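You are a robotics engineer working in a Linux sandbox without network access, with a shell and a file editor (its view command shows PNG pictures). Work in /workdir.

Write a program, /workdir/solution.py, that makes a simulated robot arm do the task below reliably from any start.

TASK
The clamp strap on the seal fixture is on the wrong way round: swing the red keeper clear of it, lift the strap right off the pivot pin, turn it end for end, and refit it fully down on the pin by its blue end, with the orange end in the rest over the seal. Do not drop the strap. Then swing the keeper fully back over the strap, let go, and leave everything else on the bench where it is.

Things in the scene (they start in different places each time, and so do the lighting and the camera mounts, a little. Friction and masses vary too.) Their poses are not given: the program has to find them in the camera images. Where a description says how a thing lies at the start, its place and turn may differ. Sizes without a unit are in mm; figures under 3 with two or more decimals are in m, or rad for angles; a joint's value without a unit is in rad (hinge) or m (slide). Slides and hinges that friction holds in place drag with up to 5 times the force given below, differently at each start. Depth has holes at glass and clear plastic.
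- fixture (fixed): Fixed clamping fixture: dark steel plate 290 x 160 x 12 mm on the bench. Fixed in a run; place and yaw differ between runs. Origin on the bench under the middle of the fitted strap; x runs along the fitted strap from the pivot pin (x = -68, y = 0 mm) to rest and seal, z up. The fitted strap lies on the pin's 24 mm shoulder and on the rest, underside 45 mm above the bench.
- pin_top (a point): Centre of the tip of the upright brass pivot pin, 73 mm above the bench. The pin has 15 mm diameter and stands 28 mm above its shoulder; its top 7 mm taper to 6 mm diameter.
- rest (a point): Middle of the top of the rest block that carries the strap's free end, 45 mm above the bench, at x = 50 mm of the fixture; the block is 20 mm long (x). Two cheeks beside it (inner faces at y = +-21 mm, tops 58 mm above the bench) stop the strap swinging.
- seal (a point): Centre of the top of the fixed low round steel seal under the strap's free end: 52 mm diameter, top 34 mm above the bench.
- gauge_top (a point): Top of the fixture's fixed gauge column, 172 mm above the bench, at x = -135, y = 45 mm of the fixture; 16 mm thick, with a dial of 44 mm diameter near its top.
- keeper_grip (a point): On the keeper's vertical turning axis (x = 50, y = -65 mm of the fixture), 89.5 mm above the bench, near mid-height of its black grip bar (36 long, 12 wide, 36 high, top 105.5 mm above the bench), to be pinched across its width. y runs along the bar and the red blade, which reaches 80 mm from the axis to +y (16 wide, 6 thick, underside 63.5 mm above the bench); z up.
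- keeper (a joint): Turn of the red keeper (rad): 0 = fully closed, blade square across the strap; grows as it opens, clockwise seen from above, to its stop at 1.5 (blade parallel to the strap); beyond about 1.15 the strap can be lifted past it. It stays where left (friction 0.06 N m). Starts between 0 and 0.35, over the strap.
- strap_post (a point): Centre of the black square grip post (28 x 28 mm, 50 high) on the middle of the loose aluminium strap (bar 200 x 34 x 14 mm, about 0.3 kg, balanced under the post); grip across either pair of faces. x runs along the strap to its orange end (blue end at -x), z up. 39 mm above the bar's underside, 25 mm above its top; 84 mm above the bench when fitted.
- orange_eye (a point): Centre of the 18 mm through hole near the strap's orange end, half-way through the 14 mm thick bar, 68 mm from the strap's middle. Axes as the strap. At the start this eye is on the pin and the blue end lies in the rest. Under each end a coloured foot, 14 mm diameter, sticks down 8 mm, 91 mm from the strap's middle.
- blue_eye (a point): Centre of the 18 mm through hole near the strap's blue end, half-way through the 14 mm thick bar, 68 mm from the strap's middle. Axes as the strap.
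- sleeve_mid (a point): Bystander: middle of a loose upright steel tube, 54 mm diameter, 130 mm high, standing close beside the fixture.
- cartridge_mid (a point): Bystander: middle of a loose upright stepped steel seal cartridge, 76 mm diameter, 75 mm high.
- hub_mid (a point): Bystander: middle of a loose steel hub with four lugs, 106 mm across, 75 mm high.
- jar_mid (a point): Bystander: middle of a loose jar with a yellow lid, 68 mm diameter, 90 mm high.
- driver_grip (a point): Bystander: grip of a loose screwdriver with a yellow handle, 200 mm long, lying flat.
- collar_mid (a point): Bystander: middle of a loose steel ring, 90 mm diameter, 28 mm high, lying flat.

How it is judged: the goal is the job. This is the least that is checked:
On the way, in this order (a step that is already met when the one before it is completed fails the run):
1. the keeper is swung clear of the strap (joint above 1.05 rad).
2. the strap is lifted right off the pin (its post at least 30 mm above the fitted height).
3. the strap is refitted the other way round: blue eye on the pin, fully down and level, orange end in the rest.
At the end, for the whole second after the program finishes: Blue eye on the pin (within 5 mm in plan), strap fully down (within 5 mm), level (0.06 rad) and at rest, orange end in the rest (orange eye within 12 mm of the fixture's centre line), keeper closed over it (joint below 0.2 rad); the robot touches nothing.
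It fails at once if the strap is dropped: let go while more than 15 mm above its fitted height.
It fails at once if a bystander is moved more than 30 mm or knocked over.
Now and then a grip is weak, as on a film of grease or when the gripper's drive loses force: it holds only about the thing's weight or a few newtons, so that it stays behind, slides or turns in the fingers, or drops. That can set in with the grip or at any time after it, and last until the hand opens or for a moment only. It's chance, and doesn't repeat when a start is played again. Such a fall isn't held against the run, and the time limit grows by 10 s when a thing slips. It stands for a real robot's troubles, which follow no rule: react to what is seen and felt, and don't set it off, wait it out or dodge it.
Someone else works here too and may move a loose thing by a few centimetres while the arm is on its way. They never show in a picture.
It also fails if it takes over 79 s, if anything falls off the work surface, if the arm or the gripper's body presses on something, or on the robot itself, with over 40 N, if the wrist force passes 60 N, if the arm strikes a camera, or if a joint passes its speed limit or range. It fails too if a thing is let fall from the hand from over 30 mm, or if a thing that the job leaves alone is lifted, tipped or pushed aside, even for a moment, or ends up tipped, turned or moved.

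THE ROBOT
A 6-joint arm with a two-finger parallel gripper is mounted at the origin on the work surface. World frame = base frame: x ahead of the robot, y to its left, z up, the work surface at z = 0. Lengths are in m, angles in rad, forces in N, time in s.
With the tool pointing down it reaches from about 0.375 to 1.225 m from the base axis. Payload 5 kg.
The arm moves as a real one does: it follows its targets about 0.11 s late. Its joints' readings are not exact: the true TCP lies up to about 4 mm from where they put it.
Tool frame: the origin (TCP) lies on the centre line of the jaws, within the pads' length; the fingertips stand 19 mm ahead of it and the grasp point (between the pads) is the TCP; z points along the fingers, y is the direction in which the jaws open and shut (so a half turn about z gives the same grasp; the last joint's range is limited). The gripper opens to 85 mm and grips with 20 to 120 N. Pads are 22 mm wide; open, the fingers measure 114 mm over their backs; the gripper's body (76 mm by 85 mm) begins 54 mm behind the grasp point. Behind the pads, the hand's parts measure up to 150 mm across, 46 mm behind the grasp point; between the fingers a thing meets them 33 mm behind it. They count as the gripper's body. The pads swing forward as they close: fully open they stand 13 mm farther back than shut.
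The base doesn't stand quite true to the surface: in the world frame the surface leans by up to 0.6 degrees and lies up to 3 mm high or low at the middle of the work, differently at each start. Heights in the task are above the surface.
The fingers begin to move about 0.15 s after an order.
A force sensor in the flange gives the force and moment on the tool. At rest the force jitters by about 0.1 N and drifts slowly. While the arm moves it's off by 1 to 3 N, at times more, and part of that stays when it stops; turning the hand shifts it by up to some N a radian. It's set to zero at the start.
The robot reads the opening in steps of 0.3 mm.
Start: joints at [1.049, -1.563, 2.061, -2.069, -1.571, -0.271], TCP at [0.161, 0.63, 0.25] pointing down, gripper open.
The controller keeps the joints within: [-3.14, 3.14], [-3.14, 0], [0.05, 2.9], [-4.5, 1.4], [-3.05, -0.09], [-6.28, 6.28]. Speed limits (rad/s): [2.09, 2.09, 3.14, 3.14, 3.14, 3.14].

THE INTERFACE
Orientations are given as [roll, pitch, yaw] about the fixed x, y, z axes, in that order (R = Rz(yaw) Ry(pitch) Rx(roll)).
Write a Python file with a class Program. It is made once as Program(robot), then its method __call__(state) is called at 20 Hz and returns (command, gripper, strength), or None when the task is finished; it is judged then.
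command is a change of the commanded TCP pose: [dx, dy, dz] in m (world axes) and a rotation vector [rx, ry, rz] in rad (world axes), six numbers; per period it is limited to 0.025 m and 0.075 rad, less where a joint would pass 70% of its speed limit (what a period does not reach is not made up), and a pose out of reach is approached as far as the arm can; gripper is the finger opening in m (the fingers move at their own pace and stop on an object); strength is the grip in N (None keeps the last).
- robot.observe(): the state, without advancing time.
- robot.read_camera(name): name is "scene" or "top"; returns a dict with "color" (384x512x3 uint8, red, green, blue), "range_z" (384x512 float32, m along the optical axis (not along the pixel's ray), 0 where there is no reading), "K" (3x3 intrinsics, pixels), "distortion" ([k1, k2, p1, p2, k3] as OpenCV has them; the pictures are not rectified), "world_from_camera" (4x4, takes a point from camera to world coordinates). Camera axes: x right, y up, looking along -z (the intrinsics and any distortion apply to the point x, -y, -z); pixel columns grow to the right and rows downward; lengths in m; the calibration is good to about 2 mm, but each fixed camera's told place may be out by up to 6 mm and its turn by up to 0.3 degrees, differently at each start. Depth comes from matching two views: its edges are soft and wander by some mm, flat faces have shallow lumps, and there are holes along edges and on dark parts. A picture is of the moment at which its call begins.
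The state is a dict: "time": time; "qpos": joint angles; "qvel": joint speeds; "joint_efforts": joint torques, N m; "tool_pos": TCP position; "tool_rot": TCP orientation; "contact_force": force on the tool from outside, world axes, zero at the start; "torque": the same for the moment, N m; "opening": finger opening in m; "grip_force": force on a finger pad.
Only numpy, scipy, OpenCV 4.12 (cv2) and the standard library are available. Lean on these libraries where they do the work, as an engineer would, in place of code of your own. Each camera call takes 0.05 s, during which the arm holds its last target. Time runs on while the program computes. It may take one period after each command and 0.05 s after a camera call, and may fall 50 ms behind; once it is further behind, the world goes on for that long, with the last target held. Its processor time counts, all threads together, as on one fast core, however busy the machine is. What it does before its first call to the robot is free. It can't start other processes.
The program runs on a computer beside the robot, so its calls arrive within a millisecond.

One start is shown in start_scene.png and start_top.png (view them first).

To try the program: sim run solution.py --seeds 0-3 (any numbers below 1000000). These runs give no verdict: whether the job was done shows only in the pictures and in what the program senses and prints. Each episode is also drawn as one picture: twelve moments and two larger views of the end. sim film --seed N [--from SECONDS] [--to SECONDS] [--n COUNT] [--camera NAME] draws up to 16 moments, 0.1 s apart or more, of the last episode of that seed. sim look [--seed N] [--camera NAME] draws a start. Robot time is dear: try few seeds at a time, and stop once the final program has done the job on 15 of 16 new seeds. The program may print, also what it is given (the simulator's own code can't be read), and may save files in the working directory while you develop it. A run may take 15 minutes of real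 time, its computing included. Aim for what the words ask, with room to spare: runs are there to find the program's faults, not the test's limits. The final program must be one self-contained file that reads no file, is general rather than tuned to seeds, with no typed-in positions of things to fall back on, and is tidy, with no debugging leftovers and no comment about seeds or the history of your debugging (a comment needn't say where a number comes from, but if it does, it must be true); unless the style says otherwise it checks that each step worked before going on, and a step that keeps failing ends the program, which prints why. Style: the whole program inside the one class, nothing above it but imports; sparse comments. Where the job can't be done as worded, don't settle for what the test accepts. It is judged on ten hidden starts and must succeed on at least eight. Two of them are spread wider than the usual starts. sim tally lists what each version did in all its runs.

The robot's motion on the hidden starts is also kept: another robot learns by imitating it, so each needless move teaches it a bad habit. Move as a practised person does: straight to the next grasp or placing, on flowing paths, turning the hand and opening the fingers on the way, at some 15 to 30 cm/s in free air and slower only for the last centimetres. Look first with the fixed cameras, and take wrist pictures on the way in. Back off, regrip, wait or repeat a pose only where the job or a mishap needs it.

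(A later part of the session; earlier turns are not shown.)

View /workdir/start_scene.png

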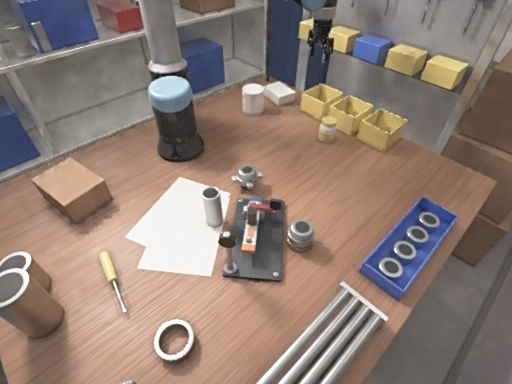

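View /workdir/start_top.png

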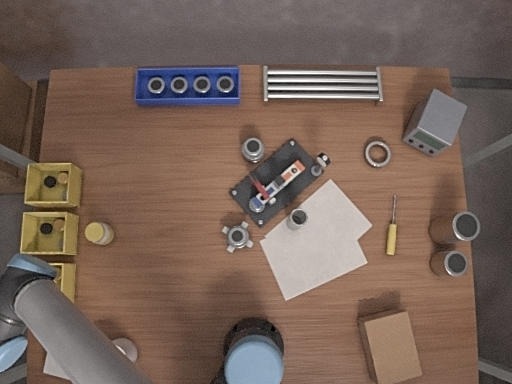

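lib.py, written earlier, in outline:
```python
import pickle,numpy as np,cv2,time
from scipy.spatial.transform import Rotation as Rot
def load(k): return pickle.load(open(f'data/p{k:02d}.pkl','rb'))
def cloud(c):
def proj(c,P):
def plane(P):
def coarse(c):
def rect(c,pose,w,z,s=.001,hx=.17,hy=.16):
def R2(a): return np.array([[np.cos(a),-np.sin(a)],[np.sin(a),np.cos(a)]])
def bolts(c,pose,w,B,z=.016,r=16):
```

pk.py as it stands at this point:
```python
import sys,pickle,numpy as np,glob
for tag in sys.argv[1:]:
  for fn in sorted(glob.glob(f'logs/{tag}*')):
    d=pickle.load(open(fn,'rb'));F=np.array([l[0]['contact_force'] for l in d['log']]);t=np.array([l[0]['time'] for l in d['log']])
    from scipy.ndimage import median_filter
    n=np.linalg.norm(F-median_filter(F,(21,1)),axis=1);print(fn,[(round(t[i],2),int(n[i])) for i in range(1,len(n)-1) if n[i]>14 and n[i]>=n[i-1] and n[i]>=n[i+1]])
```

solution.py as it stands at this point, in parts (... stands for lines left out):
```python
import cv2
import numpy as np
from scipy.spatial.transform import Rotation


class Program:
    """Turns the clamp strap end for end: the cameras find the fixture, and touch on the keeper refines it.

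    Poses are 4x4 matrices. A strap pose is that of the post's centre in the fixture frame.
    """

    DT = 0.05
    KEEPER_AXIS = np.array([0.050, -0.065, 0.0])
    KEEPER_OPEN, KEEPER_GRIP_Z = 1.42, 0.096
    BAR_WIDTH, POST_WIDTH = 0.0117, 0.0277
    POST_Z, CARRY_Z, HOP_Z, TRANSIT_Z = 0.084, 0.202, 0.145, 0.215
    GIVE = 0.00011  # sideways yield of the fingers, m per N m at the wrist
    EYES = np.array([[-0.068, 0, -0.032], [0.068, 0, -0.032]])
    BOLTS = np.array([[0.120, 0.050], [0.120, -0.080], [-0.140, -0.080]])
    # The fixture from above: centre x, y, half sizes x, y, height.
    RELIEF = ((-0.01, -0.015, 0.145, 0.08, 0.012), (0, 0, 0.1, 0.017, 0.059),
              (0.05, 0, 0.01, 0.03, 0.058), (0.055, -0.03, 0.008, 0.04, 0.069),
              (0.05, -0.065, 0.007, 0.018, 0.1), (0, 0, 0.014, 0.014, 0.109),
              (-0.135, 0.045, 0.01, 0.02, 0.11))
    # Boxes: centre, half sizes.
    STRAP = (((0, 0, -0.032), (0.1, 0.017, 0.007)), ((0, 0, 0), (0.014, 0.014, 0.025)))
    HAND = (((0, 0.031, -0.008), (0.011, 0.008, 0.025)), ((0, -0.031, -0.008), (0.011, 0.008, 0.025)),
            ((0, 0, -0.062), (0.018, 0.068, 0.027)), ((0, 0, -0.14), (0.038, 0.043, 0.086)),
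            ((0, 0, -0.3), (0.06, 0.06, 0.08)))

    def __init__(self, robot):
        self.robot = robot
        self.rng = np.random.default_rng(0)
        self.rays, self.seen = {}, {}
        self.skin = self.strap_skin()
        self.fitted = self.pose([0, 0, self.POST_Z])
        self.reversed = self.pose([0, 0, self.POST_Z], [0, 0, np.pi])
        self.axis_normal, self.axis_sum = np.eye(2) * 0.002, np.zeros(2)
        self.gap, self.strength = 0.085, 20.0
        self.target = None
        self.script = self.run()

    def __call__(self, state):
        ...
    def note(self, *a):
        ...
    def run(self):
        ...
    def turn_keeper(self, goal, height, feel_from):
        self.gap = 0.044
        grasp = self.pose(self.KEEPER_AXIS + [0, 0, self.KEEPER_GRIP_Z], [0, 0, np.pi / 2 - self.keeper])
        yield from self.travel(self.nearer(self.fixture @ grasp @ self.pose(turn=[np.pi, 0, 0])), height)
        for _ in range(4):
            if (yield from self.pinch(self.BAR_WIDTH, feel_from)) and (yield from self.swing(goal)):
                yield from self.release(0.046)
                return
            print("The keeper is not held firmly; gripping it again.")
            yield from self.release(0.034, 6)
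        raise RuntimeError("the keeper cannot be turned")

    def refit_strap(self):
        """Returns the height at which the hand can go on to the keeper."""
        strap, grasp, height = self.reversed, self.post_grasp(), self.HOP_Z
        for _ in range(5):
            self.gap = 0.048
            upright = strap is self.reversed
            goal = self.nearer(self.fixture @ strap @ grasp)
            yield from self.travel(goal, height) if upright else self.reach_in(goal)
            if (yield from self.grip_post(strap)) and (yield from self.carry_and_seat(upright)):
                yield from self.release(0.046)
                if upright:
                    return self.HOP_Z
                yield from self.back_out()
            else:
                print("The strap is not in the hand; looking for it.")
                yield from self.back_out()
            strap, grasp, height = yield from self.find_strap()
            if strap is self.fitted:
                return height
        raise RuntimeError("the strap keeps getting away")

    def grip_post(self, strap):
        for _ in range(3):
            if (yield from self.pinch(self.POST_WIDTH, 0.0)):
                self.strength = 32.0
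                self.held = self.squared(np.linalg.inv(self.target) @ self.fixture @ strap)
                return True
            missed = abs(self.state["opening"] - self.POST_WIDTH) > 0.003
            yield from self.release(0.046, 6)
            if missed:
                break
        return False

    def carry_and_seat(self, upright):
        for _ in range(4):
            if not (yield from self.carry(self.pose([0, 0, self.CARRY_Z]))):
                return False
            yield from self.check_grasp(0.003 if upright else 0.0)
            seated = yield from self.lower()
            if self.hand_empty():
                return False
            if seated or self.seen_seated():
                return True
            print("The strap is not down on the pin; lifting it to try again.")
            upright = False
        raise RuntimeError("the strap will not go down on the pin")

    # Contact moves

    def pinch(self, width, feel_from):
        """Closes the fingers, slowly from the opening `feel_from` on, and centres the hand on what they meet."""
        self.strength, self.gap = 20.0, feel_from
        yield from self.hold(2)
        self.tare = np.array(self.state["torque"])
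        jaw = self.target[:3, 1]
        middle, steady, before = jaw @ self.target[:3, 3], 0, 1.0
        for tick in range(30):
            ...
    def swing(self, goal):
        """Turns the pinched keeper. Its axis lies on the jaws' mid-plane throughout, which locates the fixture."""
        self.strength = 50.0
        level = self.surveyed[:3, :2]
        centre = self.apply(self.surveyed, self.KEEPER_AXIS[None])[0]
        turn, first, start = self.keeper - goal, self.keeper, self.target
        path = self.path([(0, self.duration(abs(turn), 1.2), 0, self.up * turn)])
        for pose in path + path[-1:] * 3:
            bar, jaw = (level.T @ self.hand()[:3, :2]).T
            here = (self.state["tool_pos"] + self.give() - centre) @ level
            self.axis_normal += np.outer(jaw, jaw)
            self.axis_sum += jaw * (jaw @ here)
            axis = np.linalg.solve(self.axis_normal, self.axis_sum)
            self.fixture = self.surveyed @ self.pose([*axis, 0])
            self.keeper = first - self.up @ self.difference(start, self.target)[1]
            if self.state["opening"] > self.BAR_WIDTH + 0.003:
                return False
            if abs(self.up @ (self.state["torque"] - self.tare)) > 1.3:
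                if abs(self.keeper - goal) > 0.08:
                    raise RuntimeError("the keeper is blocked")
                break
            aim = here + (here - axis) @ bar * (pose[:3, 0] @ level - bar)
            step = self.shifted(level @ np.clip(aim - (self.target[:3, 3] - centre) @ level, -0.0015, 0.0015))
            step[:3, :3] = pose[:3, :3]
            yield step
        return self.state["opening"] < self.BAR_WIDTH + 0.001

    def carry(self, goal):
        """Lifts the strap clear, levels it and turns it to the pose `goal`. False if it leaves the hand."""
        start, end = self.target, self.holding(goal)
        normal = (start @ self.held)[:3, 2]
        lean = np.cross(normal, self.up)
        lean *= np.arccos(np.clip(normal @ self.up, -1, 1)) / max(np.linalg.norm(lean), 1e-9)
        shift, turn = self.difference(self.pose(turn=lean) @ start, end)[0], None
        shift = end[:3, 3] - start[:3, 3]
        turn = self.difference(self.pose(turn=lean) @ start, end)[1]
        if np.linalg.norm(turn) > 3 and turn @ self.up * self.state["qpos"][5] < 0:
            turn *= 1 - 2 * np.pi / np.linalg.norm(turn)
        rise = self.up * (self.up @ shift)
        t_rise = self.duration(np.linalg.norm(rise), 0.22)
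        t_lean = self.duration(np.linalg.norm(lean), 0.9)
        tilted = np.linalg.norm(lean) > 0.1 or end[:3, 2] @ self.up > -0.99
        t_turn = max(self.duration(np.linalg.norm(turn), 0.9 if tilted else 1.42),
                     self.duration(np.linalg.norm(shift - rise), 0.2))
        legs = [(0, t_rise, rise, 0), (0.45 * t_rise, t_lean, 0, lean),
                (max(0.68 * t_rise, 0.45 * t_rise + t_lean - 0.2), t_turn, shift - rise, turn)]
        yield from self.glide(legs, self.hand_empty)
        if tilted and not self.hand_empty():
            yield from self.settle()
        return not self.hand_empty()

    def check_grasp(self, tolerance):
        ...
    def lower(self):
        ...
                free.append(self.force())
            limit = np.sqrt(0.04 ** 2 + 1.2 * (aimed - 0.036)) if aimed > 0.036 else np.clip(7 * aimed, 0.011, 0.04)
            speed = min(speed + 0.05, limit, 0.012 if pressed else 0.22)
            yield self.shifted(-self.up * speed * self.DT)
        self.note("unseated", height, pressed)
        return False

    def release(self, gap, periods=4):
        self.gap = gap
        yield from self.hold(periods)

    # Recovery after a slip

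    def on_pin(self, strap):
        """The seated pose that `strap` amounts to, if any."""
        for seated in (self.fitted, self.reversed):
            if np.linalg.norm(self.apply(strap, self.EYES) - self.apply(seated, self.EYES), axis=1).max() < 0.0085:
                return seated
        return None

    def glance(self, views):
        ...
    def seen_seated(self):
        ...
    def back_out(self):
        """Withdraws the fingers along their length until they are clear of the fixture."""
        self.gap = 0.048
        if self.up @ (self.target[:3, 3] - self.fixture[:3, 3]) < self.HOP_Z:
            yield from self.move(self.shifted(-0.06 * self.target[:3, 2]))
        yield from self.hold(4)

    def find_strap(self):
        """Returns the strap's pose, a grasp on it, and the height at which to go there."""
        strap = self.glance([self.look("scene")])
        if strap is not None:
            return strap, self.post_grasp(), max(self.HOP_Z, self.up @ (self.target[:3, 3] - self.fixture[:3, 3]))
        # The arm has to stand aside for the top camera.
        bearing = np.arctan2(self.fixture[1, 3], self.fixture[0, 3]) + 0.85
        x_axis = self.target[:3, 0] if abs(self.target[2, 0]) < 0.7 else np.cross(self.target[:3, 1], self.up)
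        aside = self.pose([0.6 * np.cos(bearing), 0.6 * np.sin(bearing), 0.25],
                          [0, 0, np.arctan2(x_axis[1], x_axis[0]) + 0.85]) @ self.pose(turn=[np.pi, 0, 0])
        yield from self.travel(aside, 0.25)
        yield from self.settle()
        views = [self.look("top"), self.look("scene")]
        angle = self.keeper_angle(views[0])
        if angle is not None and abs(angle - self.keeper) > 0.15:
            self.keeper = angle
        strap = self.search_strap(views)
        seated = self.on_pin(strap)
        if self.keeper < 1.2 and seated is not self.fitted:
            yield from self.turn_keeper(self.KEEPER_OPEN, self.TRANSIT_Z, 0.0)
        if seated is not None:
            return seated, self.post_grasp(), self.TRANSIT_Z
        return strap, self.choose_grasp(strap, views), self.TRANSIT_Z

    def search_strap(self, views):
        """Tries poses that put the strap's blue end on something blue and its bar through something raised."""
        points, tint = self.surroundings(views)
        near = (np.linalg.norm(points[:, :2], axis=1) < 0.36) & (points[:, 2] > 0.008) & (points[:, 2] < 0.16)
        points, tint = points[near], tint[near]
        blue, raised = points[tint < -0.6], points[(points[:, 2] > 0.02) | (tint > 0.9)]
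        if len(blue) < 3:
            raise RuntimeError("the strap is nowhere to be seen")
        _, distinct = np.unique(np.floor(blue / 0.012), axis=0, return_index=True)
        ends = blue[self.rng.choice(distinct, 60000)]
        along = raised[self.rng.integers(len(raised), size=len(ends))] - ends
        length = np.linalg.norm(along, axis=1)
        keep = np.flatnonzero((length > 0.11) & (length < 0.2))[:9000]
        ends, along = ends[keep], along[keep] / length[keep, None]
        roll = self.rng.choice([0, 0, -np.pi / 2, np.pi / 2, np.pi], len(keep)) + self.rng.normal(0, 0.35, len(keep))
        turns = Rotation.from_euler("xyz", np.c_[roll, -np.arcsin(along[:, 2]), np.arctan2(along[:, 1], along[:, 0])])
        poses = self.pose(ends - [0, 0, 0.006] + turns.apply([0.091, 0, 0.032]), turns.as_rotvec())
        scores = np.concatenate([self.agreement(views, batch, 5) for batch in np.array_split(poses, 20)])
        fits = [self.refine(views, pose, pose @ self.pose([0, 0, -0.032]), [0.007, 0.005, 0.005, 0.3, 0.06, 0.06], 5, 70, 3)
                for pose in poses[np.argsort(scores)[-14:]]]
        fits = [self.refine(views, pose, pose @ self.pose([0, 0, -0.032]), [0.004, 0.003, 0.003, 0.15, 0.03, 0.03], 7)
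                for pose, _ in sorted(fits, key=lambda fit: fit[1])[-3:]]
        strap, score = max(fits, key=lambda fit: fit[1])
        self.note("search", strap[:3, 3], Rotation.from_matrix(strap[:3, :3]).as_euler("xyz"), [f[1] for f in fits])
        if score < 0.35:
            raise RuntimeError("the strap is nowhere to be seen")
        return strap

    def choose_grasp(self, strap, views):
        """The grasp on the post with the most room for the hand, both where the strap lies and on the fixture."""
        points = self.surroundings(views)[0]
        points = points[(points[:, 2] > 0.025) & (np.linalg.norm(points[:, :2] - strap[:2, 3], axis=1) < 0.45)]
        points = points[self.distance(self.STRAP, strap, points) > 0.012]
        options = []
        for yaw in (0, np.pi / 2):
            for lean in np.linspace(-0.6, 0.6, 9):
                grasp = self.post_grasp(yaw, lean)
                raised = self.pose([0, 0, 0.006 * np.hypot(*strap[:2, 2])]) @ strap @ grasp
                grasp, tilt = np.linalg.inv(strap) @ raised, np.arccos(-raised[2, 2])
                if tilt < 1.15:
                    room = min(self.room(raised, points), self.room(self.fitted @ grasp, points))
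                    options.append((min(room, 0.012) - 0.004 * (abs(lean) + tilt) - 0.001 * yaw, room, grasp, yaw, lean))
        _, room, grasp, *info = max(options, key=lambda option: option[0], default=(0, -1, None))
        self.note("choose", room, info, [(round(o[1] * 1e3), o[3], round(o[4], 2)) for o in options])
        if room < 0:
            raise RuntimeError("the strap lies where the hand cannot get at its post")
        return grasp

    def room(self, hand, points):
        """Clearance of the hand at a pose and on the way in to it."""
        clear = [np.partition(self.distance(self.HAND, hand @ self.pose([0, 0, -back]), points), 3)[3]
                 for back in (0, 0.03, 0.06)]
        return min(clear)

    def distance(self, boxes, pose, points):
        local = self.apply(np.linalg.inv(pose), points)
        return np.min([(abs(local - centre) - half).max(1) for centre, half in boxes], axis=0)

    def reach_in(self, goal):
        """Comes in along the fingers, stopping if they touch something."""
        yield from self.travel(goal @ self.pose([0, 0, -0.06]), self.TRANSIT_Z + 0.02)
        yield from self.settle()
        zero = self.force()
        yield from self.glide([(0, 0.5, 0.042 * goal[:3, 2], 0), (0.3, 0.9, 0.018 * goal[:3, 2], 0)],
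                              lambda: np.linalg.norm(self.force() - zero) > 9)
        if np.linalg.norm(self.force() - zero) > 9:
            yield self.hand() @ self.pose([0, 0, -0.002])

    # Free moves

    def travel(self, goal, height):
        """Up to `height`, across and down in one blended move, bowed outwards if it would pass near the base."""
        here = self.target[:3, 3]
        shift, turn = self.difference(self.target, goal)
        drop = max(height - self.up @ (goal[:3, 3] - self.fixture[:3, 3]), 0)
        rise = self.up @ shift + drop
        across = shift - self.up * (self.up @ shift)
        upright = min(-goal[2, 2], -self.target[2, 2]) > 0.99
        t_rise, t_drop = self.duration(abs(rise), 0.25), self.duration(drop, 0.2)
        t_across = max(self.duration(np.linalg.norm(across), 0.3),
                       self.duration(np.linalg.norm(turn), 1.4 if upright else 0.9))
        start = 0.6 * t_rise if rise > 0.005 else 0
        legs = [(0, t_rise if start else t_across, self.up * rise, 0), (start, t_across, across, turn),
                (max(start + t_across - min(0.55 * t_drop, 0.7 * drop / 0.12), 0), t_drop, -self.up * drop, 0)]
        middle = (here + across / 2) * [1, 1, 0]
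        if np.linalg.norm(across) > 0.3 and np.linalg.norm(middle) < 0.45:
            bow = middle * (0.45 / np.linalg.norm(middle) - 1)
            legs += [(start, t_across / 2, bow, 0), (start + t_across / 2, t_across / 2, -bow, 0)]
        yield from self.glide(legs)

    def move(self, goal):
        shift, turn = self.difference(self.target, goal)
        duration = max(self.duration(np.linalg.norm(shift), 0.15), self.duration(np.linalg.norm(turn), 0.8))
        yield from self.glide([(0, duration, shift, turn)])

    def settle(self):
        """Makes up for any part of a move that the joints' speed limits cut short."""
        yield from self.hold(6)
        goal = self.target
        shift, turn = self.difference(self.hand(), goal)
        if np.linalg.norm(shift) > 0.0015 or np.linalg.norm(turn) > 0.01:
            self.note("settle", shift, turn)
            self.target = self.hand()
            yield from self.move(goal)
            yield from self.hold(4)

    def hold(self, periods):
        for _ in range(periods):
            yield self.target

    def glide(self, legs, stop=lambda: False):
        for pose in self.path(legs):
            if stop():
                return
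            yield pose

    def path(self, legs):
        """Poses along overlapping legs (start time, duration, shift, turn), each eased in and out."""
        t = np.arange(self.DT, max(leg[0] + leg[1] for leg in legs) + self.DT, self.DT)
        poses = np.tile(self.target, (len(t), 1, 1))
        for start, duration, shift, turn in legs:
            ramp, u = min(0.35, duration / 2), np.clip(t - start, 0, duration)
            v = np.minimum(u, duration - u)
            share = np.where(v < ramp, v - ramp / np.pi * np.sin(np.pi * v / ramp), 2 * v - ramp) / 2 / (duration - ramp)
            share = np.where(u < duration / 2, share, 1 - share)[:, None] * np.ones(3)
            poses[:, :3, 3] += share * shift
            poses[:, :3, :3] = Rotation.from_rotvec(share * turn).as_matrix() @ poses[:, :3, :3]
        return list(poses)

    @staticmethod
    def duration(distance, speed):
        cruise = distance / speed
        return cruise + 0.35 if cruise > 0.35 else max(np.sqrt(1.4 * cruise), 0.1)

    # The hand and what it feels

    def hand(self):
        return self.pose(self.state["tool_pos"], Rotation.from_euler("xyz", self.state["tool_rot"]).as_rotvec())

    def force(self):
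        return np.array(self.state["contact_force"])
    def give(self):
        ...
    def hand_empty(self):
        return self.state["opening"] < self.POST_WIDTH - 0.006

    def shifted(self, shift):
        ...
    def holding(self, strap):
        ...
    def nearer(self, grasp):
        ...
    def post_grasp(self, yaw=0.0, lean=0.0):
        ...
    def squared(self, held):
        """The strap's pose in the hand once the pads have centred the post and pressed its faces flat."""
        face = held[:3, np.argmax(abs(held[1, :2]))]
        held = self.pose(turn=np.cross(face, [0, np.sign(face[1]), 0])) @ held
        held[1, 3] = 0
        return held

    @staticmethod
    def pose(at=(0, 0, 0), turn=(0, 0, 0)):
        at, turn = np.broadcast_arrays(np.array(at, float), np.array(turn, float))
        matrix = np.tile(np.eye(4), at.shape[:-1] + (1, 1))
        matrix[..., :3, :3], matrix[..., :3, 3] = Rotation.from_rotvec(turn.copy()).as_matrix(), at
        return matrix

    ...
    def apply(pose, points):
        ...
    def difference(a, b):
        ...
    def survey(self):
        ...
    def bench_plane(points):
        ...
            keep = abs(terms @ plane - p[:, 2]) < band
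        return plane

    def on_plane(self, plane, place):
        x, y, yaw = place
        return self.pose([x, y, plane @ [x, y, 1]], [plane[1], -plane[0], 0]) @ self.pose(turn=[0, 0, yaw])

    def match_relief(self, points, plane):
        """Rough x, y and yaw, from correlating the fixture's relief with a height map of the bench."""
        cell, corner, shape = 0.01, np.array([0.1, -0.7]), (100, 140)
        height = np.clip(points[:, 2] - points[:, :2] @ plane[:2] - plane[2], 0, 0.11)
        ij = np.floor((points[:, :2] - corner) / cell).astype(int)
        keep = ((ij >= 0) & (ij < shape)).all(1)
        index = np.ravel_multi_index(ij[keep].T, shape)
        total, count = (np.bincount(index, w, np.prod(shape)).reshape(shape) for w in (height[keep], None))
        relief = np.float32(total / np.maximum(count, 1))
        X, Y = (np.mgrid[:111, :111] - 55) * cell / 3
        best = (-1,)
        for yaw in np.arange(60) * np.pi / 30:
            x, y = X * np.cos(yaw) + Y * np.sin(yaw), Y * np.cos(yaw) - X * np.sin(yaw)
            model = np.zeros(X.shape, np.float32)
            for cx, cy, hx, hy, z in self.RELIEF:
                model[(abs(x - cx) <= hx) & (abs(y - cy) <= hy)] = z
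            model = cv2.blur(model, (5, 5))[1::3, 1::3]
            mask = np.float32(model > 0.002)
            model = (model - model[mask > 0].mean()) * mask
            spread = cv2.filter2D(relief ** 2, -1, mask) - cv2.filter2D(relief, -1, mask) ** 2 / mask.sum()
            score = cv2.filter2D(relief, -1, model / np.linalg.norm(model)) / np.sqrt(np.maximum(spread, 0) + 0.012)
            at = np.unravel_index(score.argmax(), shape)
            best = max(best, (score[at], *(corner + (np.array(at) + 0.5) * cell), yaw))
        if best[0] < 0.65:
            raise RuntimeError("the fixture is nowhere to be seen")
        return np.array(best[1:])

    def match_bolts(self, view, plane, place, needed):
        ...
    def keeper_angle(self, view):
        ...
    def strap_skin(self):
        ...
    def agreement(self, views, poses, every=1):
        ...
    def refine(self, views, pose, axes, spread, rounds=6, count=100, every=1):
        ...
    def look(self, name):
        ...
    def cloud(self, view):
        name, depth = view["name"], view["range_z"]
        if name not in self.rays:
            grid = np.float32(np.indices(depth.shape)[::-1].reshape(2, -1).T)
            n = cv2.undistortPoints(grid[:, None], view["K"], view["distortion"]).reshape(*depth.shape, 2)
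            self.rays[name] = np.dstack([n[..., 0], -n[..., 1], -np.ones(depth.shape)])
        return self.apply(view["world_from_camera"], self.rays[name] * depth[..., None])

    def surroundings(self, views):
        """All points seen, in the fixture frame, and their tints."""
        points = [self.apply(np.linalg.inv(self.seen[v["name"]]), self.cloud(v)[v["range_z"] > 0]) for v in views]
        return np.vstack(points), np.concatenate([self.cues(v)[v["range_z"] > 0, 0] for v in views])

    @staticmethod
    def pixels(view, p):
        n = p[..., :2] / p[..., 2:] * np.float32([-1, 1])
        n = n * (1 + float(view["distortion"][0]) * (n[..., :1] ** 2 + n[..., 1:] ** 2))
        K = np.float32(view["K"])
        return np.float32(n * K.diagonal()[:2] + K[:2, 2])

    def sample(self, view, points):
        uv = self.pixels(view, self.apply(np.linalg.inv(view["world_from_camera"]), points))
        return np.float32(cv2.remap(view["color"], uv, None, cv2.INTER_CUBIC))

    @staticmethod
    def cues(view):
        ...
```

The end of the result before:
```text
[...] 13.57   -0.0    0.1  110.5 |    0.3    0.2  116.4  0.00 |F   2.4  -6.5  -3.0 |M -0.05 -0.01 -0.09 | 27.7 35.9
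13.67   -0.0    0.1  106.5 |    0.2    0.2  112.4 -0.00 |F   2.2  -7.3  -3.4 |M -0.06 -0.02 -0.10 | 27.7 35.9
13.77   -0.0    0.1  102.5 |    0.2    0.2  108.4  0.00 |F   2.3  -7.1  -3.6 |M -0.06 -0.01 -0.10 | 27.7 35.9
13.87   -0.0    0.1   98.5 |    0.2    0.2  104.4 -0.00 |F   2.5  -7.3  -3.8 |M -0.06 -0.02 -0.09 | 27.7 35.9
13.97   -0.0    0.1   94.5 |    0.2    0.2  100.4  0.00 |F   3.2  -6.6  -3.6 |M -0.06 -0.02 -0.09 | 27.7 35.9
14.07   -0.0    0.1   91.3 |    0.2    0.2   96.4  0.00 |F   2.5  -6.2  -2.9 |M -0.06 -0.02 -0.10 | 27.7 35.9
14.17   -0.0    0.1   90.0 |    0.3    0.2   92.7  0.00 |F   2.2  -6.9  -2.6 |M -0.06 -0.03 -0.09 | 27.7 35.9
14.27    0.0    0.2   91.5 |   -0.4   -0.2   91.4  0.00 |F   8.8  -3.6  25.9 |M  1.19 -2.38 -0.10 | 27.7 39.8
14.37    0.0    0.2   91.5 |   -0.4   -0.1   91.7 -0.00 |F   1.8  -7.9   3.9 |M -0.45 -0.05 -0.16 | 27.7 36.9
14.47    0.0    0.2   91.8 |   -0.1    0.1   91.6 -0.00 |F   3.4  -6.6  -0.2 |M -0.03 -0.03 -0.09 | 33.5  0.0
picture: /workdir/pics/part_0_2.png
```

```bash
cd /workdir; python3 - <<'E'
s=open('solution.py').read()
def rep(a,b,new):
    global s
    i=s.index(a);j=s.index(b,i);s=s[:i]+new+s[j:]
def sub(a,b):
    global s
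    assert s.count(a)==1,(a,s.count(a));s=s.replace(a,b)
sub('import cv2\n','from types import SimpleNamespace\n\nimport cv2\n')
sub("BAR_WIDTH, POST_WIDTH = 0.0117, 0.0277","KEEPER_WIDTH, POST_WIDTH, BAR_WIDTH = 0.0117, 0.0277, 0.0137  # as the fingers read them")
s=s.replace("self.BAR_WIDTH","self.KEEPER_WIDTH")
sub("POST_Z, CARRY_Z, HOP_Z, TRANSIT_Z = 0.084, 0.202, 0.145, 0.215","POST_Z, HOP_Z, TURN_Z, TRANSIT_Z, CARRY_Z = 0.084, 0.145, 0.202, 0.215, 0.24")
rep("    HAND = (","\n    def __init__",'''    PALM = (((0, 0, -0.062), (0.018, 0.068, 0.027)), ((0, 0, -0.14), (0.038, 0.043, 0.086)),
            ((0, 0, -0.3), (0.06, 0.06, 0.08)))
''')
rep("    def refit_strap","    # Contact moves",'''    def refit_strap(self):
        """Returns the height at which the hand can go on to the keeper."""
        plan, height = self.plan_from_pin(), self.HOP_Z
        for _ in range(7):
            if (yield from self.pick(plan, height)) and (yield from self.place(plan)):
                yield from self.release(plan.width + 0.018)
                if not plan.fallen:
                    return self.HOP_Z
            else:
                print("The strap is not in the hand; looking for it.")
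            plan = yield from self.find_strap()
            height = np.clip(self.height(self.target), self.HOP_Z, self.TRANSIT_Z)
            if plan is None:
                return height
        raise RuntimeError("the strap keeps getting away")

    def pick(self, plan, height):
        self.width, self.gap = plan.width, plan.width + 0.02
        goal = self.nearer(self.fixture @ plan.strap @ plan.grasp)
        yield from self.reach_in(goal) if plan.fallen else self.travel(goal, height)
        for _ in range(3):
            if (yield from self.pinch(plan.width, 0.0)):
                self.strength = 32.0
                self.held = self.squared(np.linalg.inv(self.target) @ self.fixture @ plan.strap)
                return True
            if abs(self.state["opening"] - plan.width) > 0.003:
                break
            print("The grip on the strap is weak; gripping it again.")
            yield from self.release(plan.width + 0.012, 6)
        return False

    def place(self, plan):
        """Puts the strap down where the plan says, still holding it. False if it leaves the hand."""
        sure, sidestep = not plan.fallen, plan.sidestep
        for _ in range(4):
            if not (yield from self.carry(plan.goal, plan.fallen, sidestep)):
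                return False
            yield from self.check_grasp(plan.goal, 0.006 if sure else 0.002)
            down = yield from self.lower(plan.goal, 0.0 if sure else 0.003 if plan.goal is self.fitted else 0.007)
            if self.hand_empty():
                return False
            if down or (plan.goal is self.fitted and self.glance() is self.fitted):
                return True
            print("The strap is not down; lifting it to try again.")
            sure, sidestep = False, np.zeros(3)
        raise RuntimeError("the strap will not go down")

    def plan_from_pin(self):
        return SimpleNamespace(strap=self.reversed, grasp=self.post_grasp(), width=self.POST_WIDTH,
                               goal=self.fitted, sidestep=np.zeros(3), fallen=False)

''')
rep("    def carry(self","    def release(",'''    def carry(self, goal, fallen, sidestep):
        """Lifts the strap clear and turns it to hang over the pose `goal`. False if it leaves the hand."""
        start = self.target
        end = self.holding(self.pose([0, 0, (self.CARRY_Z if fallen else self.TURN_Z) - goal[2, 3]]) @ goal)
        shift = end[:3, 3] - start[:3, 3]
        rise = self.up * (self.up @ shift)
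        becomes_up = start[:3, :3] @ end[:3, :3].T @ self.up
        lean = Rotation.align_vectors(self.up, becomes_up)[0].as_rotvec()
        yaw = self.up @ self.difference(self.pose(turn=lean) @ start, end)[1]
        wrist = self.state["qpos"][5]
        yaw = min((yaw, yaw - 2 * np.pi * np.sign(yaw)),
                  key=lambda a: abs(a) + 0.05 * abs(wrist - a) + 10 * (abs(wrist - a) > 5.3))
        t_lean = self.duration(np.linalg.norm(lean), 0.9)
        if fallen:
            free = self.fixture[:3, :3] @ sidestep
            t_rise = self.duration(np.linalg.norm(rise), 0.15)
            t_turn = max(self.duration(abs(yaw), 1.0), self.duration(np.linalg.norm(shift - rise), 0.25))
            legs = [(0, 0.7, free + 0.02 * self.up, 0), (0.45, t_rise, rise - 0.02 * self.up, 0),
                    (0.45 + 0.6 * t_rise, t_lean, 0, lean),
                    (0.45 + max(0.75 * t_rise, 0.6 * t_rise + t_lean - 0.2), t_turn, shift - rise - free, self.up * yaw)]
        else:
            t_rise, t_turn = self.duration(np.linalg.norm(rise), 0.22), self.duration(abs(yaw), 1.42)
            bow = -0.018 * self.fixture[:3, 1] * (abs(yaw) > 1)  # keeps the swinging end off the tube
            legs = [(0, t_rise, rise, 0), (0.68 * t_rise, max(t_turn, t_lean), 0, lean),
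                    (0.68 * t_rise, t_turn, shift - rise, self.up * yaw),
                    (0.68 * t_rise, t_turn / 2, bow, 0), (0.68 * t_rise + t_turn / 2, t_turn / 2, -bow, 0)]
        yield from self.glide(legs, self.hand_empty)
        if fallen and not self.hand_empty():
            yield from self.settle()
        return not self.hand_empty()

    def check_grasp(self, goal, tolerance):
        """Sees whether the strap has slid or turned between the pads, and makes up for it."""
        yield self.target
        hand = np.linalg.inv(self.fixture) @ self.hand()
        views, expected = [self.look("scene")], hand @ self.held
        slide, twist = np.mgrid[-0.005:0.04:0.005, -0.5:0.51:0.125].reshape(2, -1, 1)
        guesses = hand @ self.pose(slide * [0, 0, 1], twist * [0, 1, 0]) @ self.held
        seen = guesses[self.agreement(views, guesses, 2).argmax()]
        seen, score = self.refine(views, seen, hand, [0.004, 0, 0.004, 0, 0.07, 0], 5, 70)
        error = self.eye_error(seen, expected)
        self.note("grasp", self.difference(expected, seen), error, score, self.agreement(views, expected[None]))
        if error > tolerance and score > max(0.3, self.agreement(views, expected[None])[0] + 15 * tolerance):
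            print(f"The strap sits {error * 1000:.0f} mm off in the hand; correcting.")
            self.held = np.linalg.inv(hand) @ seen
            yield from self.move(self.holding(self.pose([0, 0, seen[2, 3] - goal[2, 3]]) @ goal))

    def lower(self, goal, doubt):
        """Lowers the strap, giving way to the pin's taper. True if it comes to bear at about the goal's height."""
        seat = self.holding(goal)[:3, 3]
        free, speed, pressed = [self.force()], 0.0, 0
        while not self.hand_empty() and pressed < 20:
            aimed, height = self.up @ (self.target[:3, 3] - seat), self.up @ (self.state["tool_pos"] - seat)
            force = self.force() - np.median(free, axis=0)
            push = self.up @ force
            side = force - self.up * push
            if height < -0.006 - doubt:
                break
            if push > (9 if height > 0.04 else 5.5) or np.linalg.norm(side) > 10:
                yield self.shifted(self.up * (height - aimed) + np.clip(side * 0.00006, -0.0005, 0.0005))
                if height < 0.004 + doubt:
                    self.note("seated", height, push)
                    return True
                speed, pressed = 0.0, pressed + 1
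                continue
            if height > 0.04:
                free.append(self.force())
            left = aimed - doubt
            limit = np.sqrt(0.04 ** 2 + 1.2 * (left - 0.036)) if left > 0.036 else np.clip(5 * left, 0.011, 0.04)
            speed = min(speed + 0.05, limit, 0.015 if pressed else 0.22)
            yield self.shifted(-self.up * speed * self.DT)
        self.note("unseated", height, pressed)
        return False

''')
rep("    def on_pin(","    def reach_in(",'''    def find_strap(self):
        """Withdraws the hand and looks. Returns a plan for the strap, or None if it is fitted."""
        self.gap = self.width + 0.02
        if self.height(self.target) < self.HOP_Z:
            yield from self.hold(4 if self.state["opening"] < self.width + 0.002 else 0)
            yield from self.move(self.shifted(-0.07 * self.target[:3, 2]))
        yield from self.hold(4)
        seated, last = self.glance(), np.linalg.inv(self.fixture) @ self.target
        if seated is None:
            yield from self.stand_aside()
            views = [self.look("top"), self.look("scene")]
            strap = self.search_strap(views, last[:2, 3])
            seated = self.on_pin(strap)
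            angle = self.keeper_angle(views[0])
            if angle is not None and abs(angle - self.keeper) > 0.15:
                self.keeper = angle
            if self.keeper < 1.2 and seated is not self.fitted:
                yield from self.turn_keeper(self.KEEPER_OPEN, self.TRANSIT_Z, 0.0)
            if seated is None:
                return self.plan_fallen(strap, views)
        return None if seated is self.fitted else self.plan_from_pin()

    def stand_aside(self):
        """Swings the arm out of the top camera's view of the work."""
        bearing = max(np.arctan2(pose[1, 3], pose[0, 3]) for pose in (self.fixture, self.target)) + 0.8
        upright = Rotation.align_vectors([0, 0, -1], self.target[:3, 2])[0].as_rotvec()
        aside = self.pose(turn=[0, 0, 0.8]) @ self.pose(turn=upright) @ self.target
        aside[:3, 3] = 0.6 * np.cos(bearing), 0.6 * np.sin(bearing), self.fixture[2, 3] + self.CARRY_Z
        yield from self.travel(aside, self.height(aside))
        yield from self.settle()

    def eye_error(self, a, b):
        return np.linalg.norm(self.apply(a, self.EYES) - self.apply(b, self.EYES), axis=1).max()

    def on_pin(self, strap):
        """The seated pose, fitted or reversed, that `strap` amounts to; None if neither."""
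        return next((pose for pose in (self.fitted, self.reversed) if self.eye_error(strap, pose) < 0.0085), None)

    def glance(self):
        views = [self.look("scene")]
        fits = [self.refine(views, pose, pose, [0.003, 0.003, 0.005, 0, 0.06, 0.03])
                for pose in (self.fitted, self.reversed)]
        strap, score = max(fits, key=lambda fit: fit[1])
        self.note("glance", [f[1] for f in fits], self.difference(self.fitted, strap))
        return self.on_pin(strap) if score > 0.45 else None

    def search_strap(self, views, about):
        """Tries poses that put the strap's blue end on a blue spot and its bar through something raised."""
        points, blue = self.surroundings(views)
        near = (np.linalg.norm(points[:, :2] - about, axis=1) < 0.36) & (abs(points[:, 2] - 0.085) < 0.08)
        spots, raised = self.thinned(points[near & blue], 0.01), points[near & (points[:, 2] > 0.015)]
        if not len(spots) or not len(raised):
            raise RuntimeError("the strap is nowhere to be seen")
        ends = self.rng.choice(spots, 60000)
        along = self.rng.choice(raised, len(ends)) - ends
        length = np.linalg.norm(along, axis=1)
        keep = np.flatnonzero((length > 0.11) & (length < 0.2))[:9000]
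        ends, along = ends[keep], along[keep] / length[keep, None]
        roll = self.rng.choice([0, 0, -np.pi / 2, np.pi / 2, np.pi], len(keep)) + self.rng.normal(0, 0.35, len(keep))
        turns = Rotation.from_euler("xyz", np.c_[roll, -np.arcsin(along[:, 2]), np.arctan2(along[:, 1], along[:, 0])])
        poses = self.pose(ends - [0, 0, 0.006] + turns.apply([0.091, 0, 0.032]), turns.as_rotvec())
        scores = np.concatenate([self.agreement(views, batch, 5) for batch in np.array_split(poses, 20)])
        for count, scale, every in ((14, 1.0, 3), (3, 0.5, 1)):
            spread = scale * np.array([0.007, 0.005, 0.005, 0.3, 0.06, 0.06])
            fits = [self.refine(views, poses[i], poses[i] @ self.pose([0, 0, -0.032]), spread, every=every)
                    for i in np.argsort(scores)[-count:]]
            poses, scores = zip(*fits)
        strap = poses[np.argmax(scores)]
        self.note("search", strap[:3, 3], Rotation.from_matrix(strap[:3, :3]).as_euler("xyz"), scores)
        if max(scores) < 0.35:
            raise RuntimeError("the strap is nowhere to be seen")
        return strap

    def plan_fallen(self, strap, views):
        """Chooses a grasp with room for the hand, and where to take the strap with it.

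        Straight to the pin if the grasp allows; else to a clear spot for a new grasp, upright if possible.
        """
        cloud = self.surroundings(views)[0]
        points = self.thinned(cloud[(cloud[:, 2] > 0.025) & (cloud[:, 2] < 0.2)], 0.006)
        pin = np.mgrid[-0.078:-0.057:0.005, -0.01:0.011:0.005, 0.015:0.073:0.005].reshape(3, -1).T
        points = np.vstack([points[self.distance(self.STRAP, strap, points) > 0.014], pin])
        grasps = [(self.post_grasp(0, lean), self.POST_WIDTH) for lean in np.linspace(-0.6, 0.6, 5)]
        grasps += [(self.post_grasp(np.pi / 2, lean), self.POST_WIDTH) for lean in np.linspace(-1.65, 1.65, 23)]
        grasps += [(self.pose([x, 0, -0.032], [roll, 0, 0]), self.BAR_WIDTH)
                   for x in (-0.05, -0.034, 0.034, 0.05) for roll in (-np.pi / 2, np.pi / 2)]
        options = []
        for grasp, width in grasps:
            hand = self.pose([0, 0, 0.009 * np.hypot(*strap[:2, 2])]) @ strap @ grasp
            grasp = np.linalg.inv(strap) @ hand
            if self.tilt(hand) < 1.1 and (room := self.room(hand, width, points)) > 0:
                lean = self.tilt(grasp)
                direct = lean < 0.65 and self.room(self.fitted @ grasp, width, points) > 0.002
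                stages = 0 if direct else 1 if lean < 0.95 else 2
                cost = 0.006 * stages + 0.004 * (self.tilt(hand) + lean * (stages < 2)) + 0.03 * abs(grasp[0, 3])
                options.append((min(room, 0.01) - cost, stages, width, grasp))
        self.note("options", [(round(o[0] * 1e3), o[1], round(self.tilt(o[3]), 2)) for o in options])
        if not options:
            raise RuntimeError("the strap lies where the hand cannot get at it")
        _, stages, width, grasp = max(options, key=lambda option: option[0])
        goal = self.clear_spot(strap, grasp, stages == 1, cloud, points) if stages else self.fitted
        self.note("plan", stages, width, grasp[:3, 3], self.tilt(grasp), goal[:3, 3], self.sidestep(strap, points))
        return SimpleNamespace(strap=strap, grasp=grasp, width=width, goal=goal,
                               sidestep=self.sidestep(strap, points), fallen=True)

    def sidestep(self, strap, points):
        """The small sideways shift that lets the strap rise past whatever overhangs it."""
        points = points[np.linalg.norm(points[:, :2] - strap[:2, 3], axis=1) < 0.16]

        def merit(shift):
            path = [self.pose(shift * min(z / 0.02, 1) + [0, 0, z]) @ strap for z in np.arange(0.02, 0.13, 0.012)]
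            room = min(np.partition(self.distance(self.STRAP, pose, points), 2)[2] for pose in path)
            return min(room, 0.012) - 0.15 * np.linalg.norm(shift)

        return max(np.mgrid[-2:3, -2:3, :1].reshape(3, -1).T * 0.008, key=merit)

    def clear_spot(self, strap, grasp, upright, cloud, points):
        """A pose on bare bench, upright or on its side, with room for this grasp and the next."""
        cell, half = 0.015, 48
        bench = cloud[cloud[:, 2] < 0.2]
        relief, seen = self.height_map(bench, bench[:, 2], -half * cell, cell, (2 * half, 2 * half))
        bare = np.uint8(seen & (relief < 0.008) & (relief > -0.015))
        clear = cv2.distanceTransform(np.pad(bare, 1), cv2.DIST_L2, 5)[1:-1, 1:-1].ravel() * cell
        spots = np.c_[(np.indices(bare.shape).reshape(2, -1).T - half + 0.5) * cell, np.zeros(bare.size)]
        x, y, _ = self.apply(self.fixture, spots).T
        usable = (abs(np.hypot(x, y) - 0.65) < 0.15) & (abs(np.arctan2(y, x)) < 0.75) & (clear > 0.125)
        if not usable.any():
            raise RuntimeError("there is no clear spot to regrip the strap")
        spot = spots[np.where(usable, np.minimum(clear, 0.19) - 0.1 * np.linalg.norm(spots, axis=1), -1).argmax()]
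        if upright:
            rest, after = self.pose([0, 0, 0.047]), self.post_grasp()
        else:
            rest = min((self.pose([0, 0, 0.017], [roll, 0, 0]) for roll in (-np.pi / 2, np.pi / 2)),
                       key=lambda pose: self.tilt(pose @ grasp))
            after = min((self.post_grasp(np.pi / 2, lean) for lean in (-0.6, 0.6)), key=lambda g: self.tilt(rest @ g))

        def merit(goal):
            room = min(self.room(goal @ g, self.POST_WIDTH, points) for g in (grasp, after))
            return min(room, 0.03) - 0.003 * np.linalg.norm(self.difference(strap, goal)[1])

        return max((self.pose(spot, [0, 0, yaw]) @ rest for yaw in np.arange(12) * np.pi / 6), key=merit)

    def room(self, hand, width, points):
        """Clearance of the open hand at a pose, on the way in and on the way up; none if too near the base."""
        if np.linalg.norm((self.fixture @ hand @ [0, 0, -0.3, 1])[:2]) < 0.38:
            return -1.0
        fingers = [((0, side * (width / 2 + 0.018), -0.008), (0.011, 0.008, 0.025)) for side in (-1, 1)]
        points = points[np.linalg.norm(points - hand[:3, 3], axis=1) < 0.45]
        poses = [self.pose([0, 0, up]) @ hand @ self.pose([0, 0, -back]) for back in (0, 0.06) for up in (0, 0.04, 0.08)]
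        return min(np.sort(np.r_[self.distance([*fingers, *self.PALM], pose, points), 1, 1, 1])[2] for pose in poses)

    def distance(self, boxes, pose, points):
        local = self.apply(np.linalg.inv(pose), points)
        return np.min([(abs(local - centre) - half).max(1) for centre, half in boxes], axis=0)

    @staticmethod
    def thinned(points, cell):
        return points[np.unique(np.floor(points / cell) @ [1, 1e4, 1e8], return_index=True)[1]]

''')
sub("self.TRANSIT_Z + 0.02)","self.CARRY_Z)")
sub("drop = max(height - self.up @ (goal[:3, 3] - self.fixture[:3, 3]), 0)","drop = max(height - self.height(goal), 0)")
sub('''self.state["opening"] < self.POST_WIDTH - 0.006
''','''self.state["opening"] < self.width - 0.006

    def height(self, hand):
        return self.up @ (hand[:3, 3] - self.fixture[:3, 3])

    @staticmethod
    def tilt(hand):
        return np.arccos(np.clip(-hand[2, 2], -1, 1))
''')
sub("centred the post and pressed its faces flat","centred it and pressed its faces flat")
rep("        face = held[:3","        return held\n",'''        face = held[:3, np.argmax(abs(held[1, :3]))]
        held = self.pose(turn=np.cross(face, [0, np.sign(face[1]), 0])) @ held
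        centre = self.STRAP[self.width == self.POST_WIDTH][0]
        held[1, 3] = -held[1, :3] @ centre
''')
rep("        ij = np.floor((points[:, :2] - corner)","        X, Y =","        relief = self.height_map(points, height, corner, cell, shape)[0]\n")
sub("    def match_relief(",'''    @staticmethod
    def height_map(points, height, corner, cell, shape):
        """Mean height in each cell of a grid, and which cells hold any points."""
        ij = np.floor((points[:, :2] - corner) / cell).astype(int)
        keep = ((ij >= 0) & (ij < shape)).all(1)
        index = np.ravel_multi_index(ij[keep].T, shape)
        total, count = (np.bincount(index, w, np.prod(shape)).reshape(shape) for w in (height[keep], None))
        return np.float32(total / np.maximum(count, 1)), count > 0

    def match_relief(''')
rep("    def surroundings(","    @staticmethod\n    def pixels",'''    def surroundings(self, views):
        """All points seen, in the fixture frame, and which of them belong to small blue spots."""
        points, blue = [], []
        for view in views:
            valid = view["range_z"] > 0
            _, labels, stats, _ = cv2.connectedComponentsWithStats(np.uint8(self.cues(view)[..., 0] < -0.6))
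            points.append(self.apply(np.linalg.inv(self.seen[view["name"]]), self.cloud(view)[valid]))
            area = stats[labels[valid], cv2.CC_STAT_AREA]
            blue.append((area > 3) & (area < 300))
        return np.vstack(points), np.concatenate(blue)

''')
sub("        self.target = None\n","        self.target = None\n")
open('solution.py','w').write(s)
E
cat > t3.py <<'E'
from lib import *
from solution import Program
import sys,glob
for tag in sys.argv[1:]:
    d=pickle.load(open(sorted(glob.glob(f'logs/{tag}*'))[-1],'rb'))
    P=Program(None);P.note=print;P.seen=d['seen'];P.fixture=d['fixture'];P.up=P.fixture[:3,2]
    for i,v in enumerate(d['views']):
        if i and v[1]=='top':
            V=[v[2],d['views'][i+1][2]];t=time.time();s=P.search_strap(V,np.zeros(2));print(time.time()-t);P.plan_fallen(s,V);print(time.time()-t, P.keeper_angle(V[0]))
E
OMP_NUM_THREADS=1 python3 t3.py 17228_ 32034_ 59000_
```

```text
search [-0.0481  0.0261  0.0216] [-1.7561  0.0014  0.6317] (np.float32(0.9698544), np.float32(0.97463423), np.float32(0.9711666))
1.0523121356964111
options [(-4, 2, np.float64(1.57)), (-13, 2, np.float64(1.57))]
plan 2 0.0137 [ 0.034  -0.0087 -0.0336] 1.5707963267948968 [-0.2775 -0.1575  0.017 ] [0.008 0.    0.   ]
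2.006638526916504 1.4099999999999993
search [ 0.0094 -0.0066  0.0537] [ 0.0618 -0.0531 -1.4593] (np.float32(1.014771), np.float32(1.0176089), np.float32(1.0163537))
0.9717085361480713
options [(0, 0, np.float64(0.0)), (-2, 0, np.float64(0.3)), (-1, 0, np.float64(0.15)), (1, 0, np.float64(0.0))]
plan 0 0.0277 [0.     0.     0.0057] 0.0 [0.    0.    0.084] [-0.016 -0.008  0.   ]
1.7896132469177246 1.4099999999999993
search [-0.0458  0.0225  0.0241] [ 1.5701  0.0078 -2.3012] (np.float32(0.94673276), np.float32(0.95926756), np.float32(0.95392996))
1.0046138763427734
options [(-10, 2, np.float64(1.57))]
plan 2 0.0137 [-0.0341  0.009  -0.032 ] 1.5707963267948968 [ 0.2325 -0.1575  0.017 ] [0.008 0.008 0.   ]
2.262145519256592 1.3999999999999992
```

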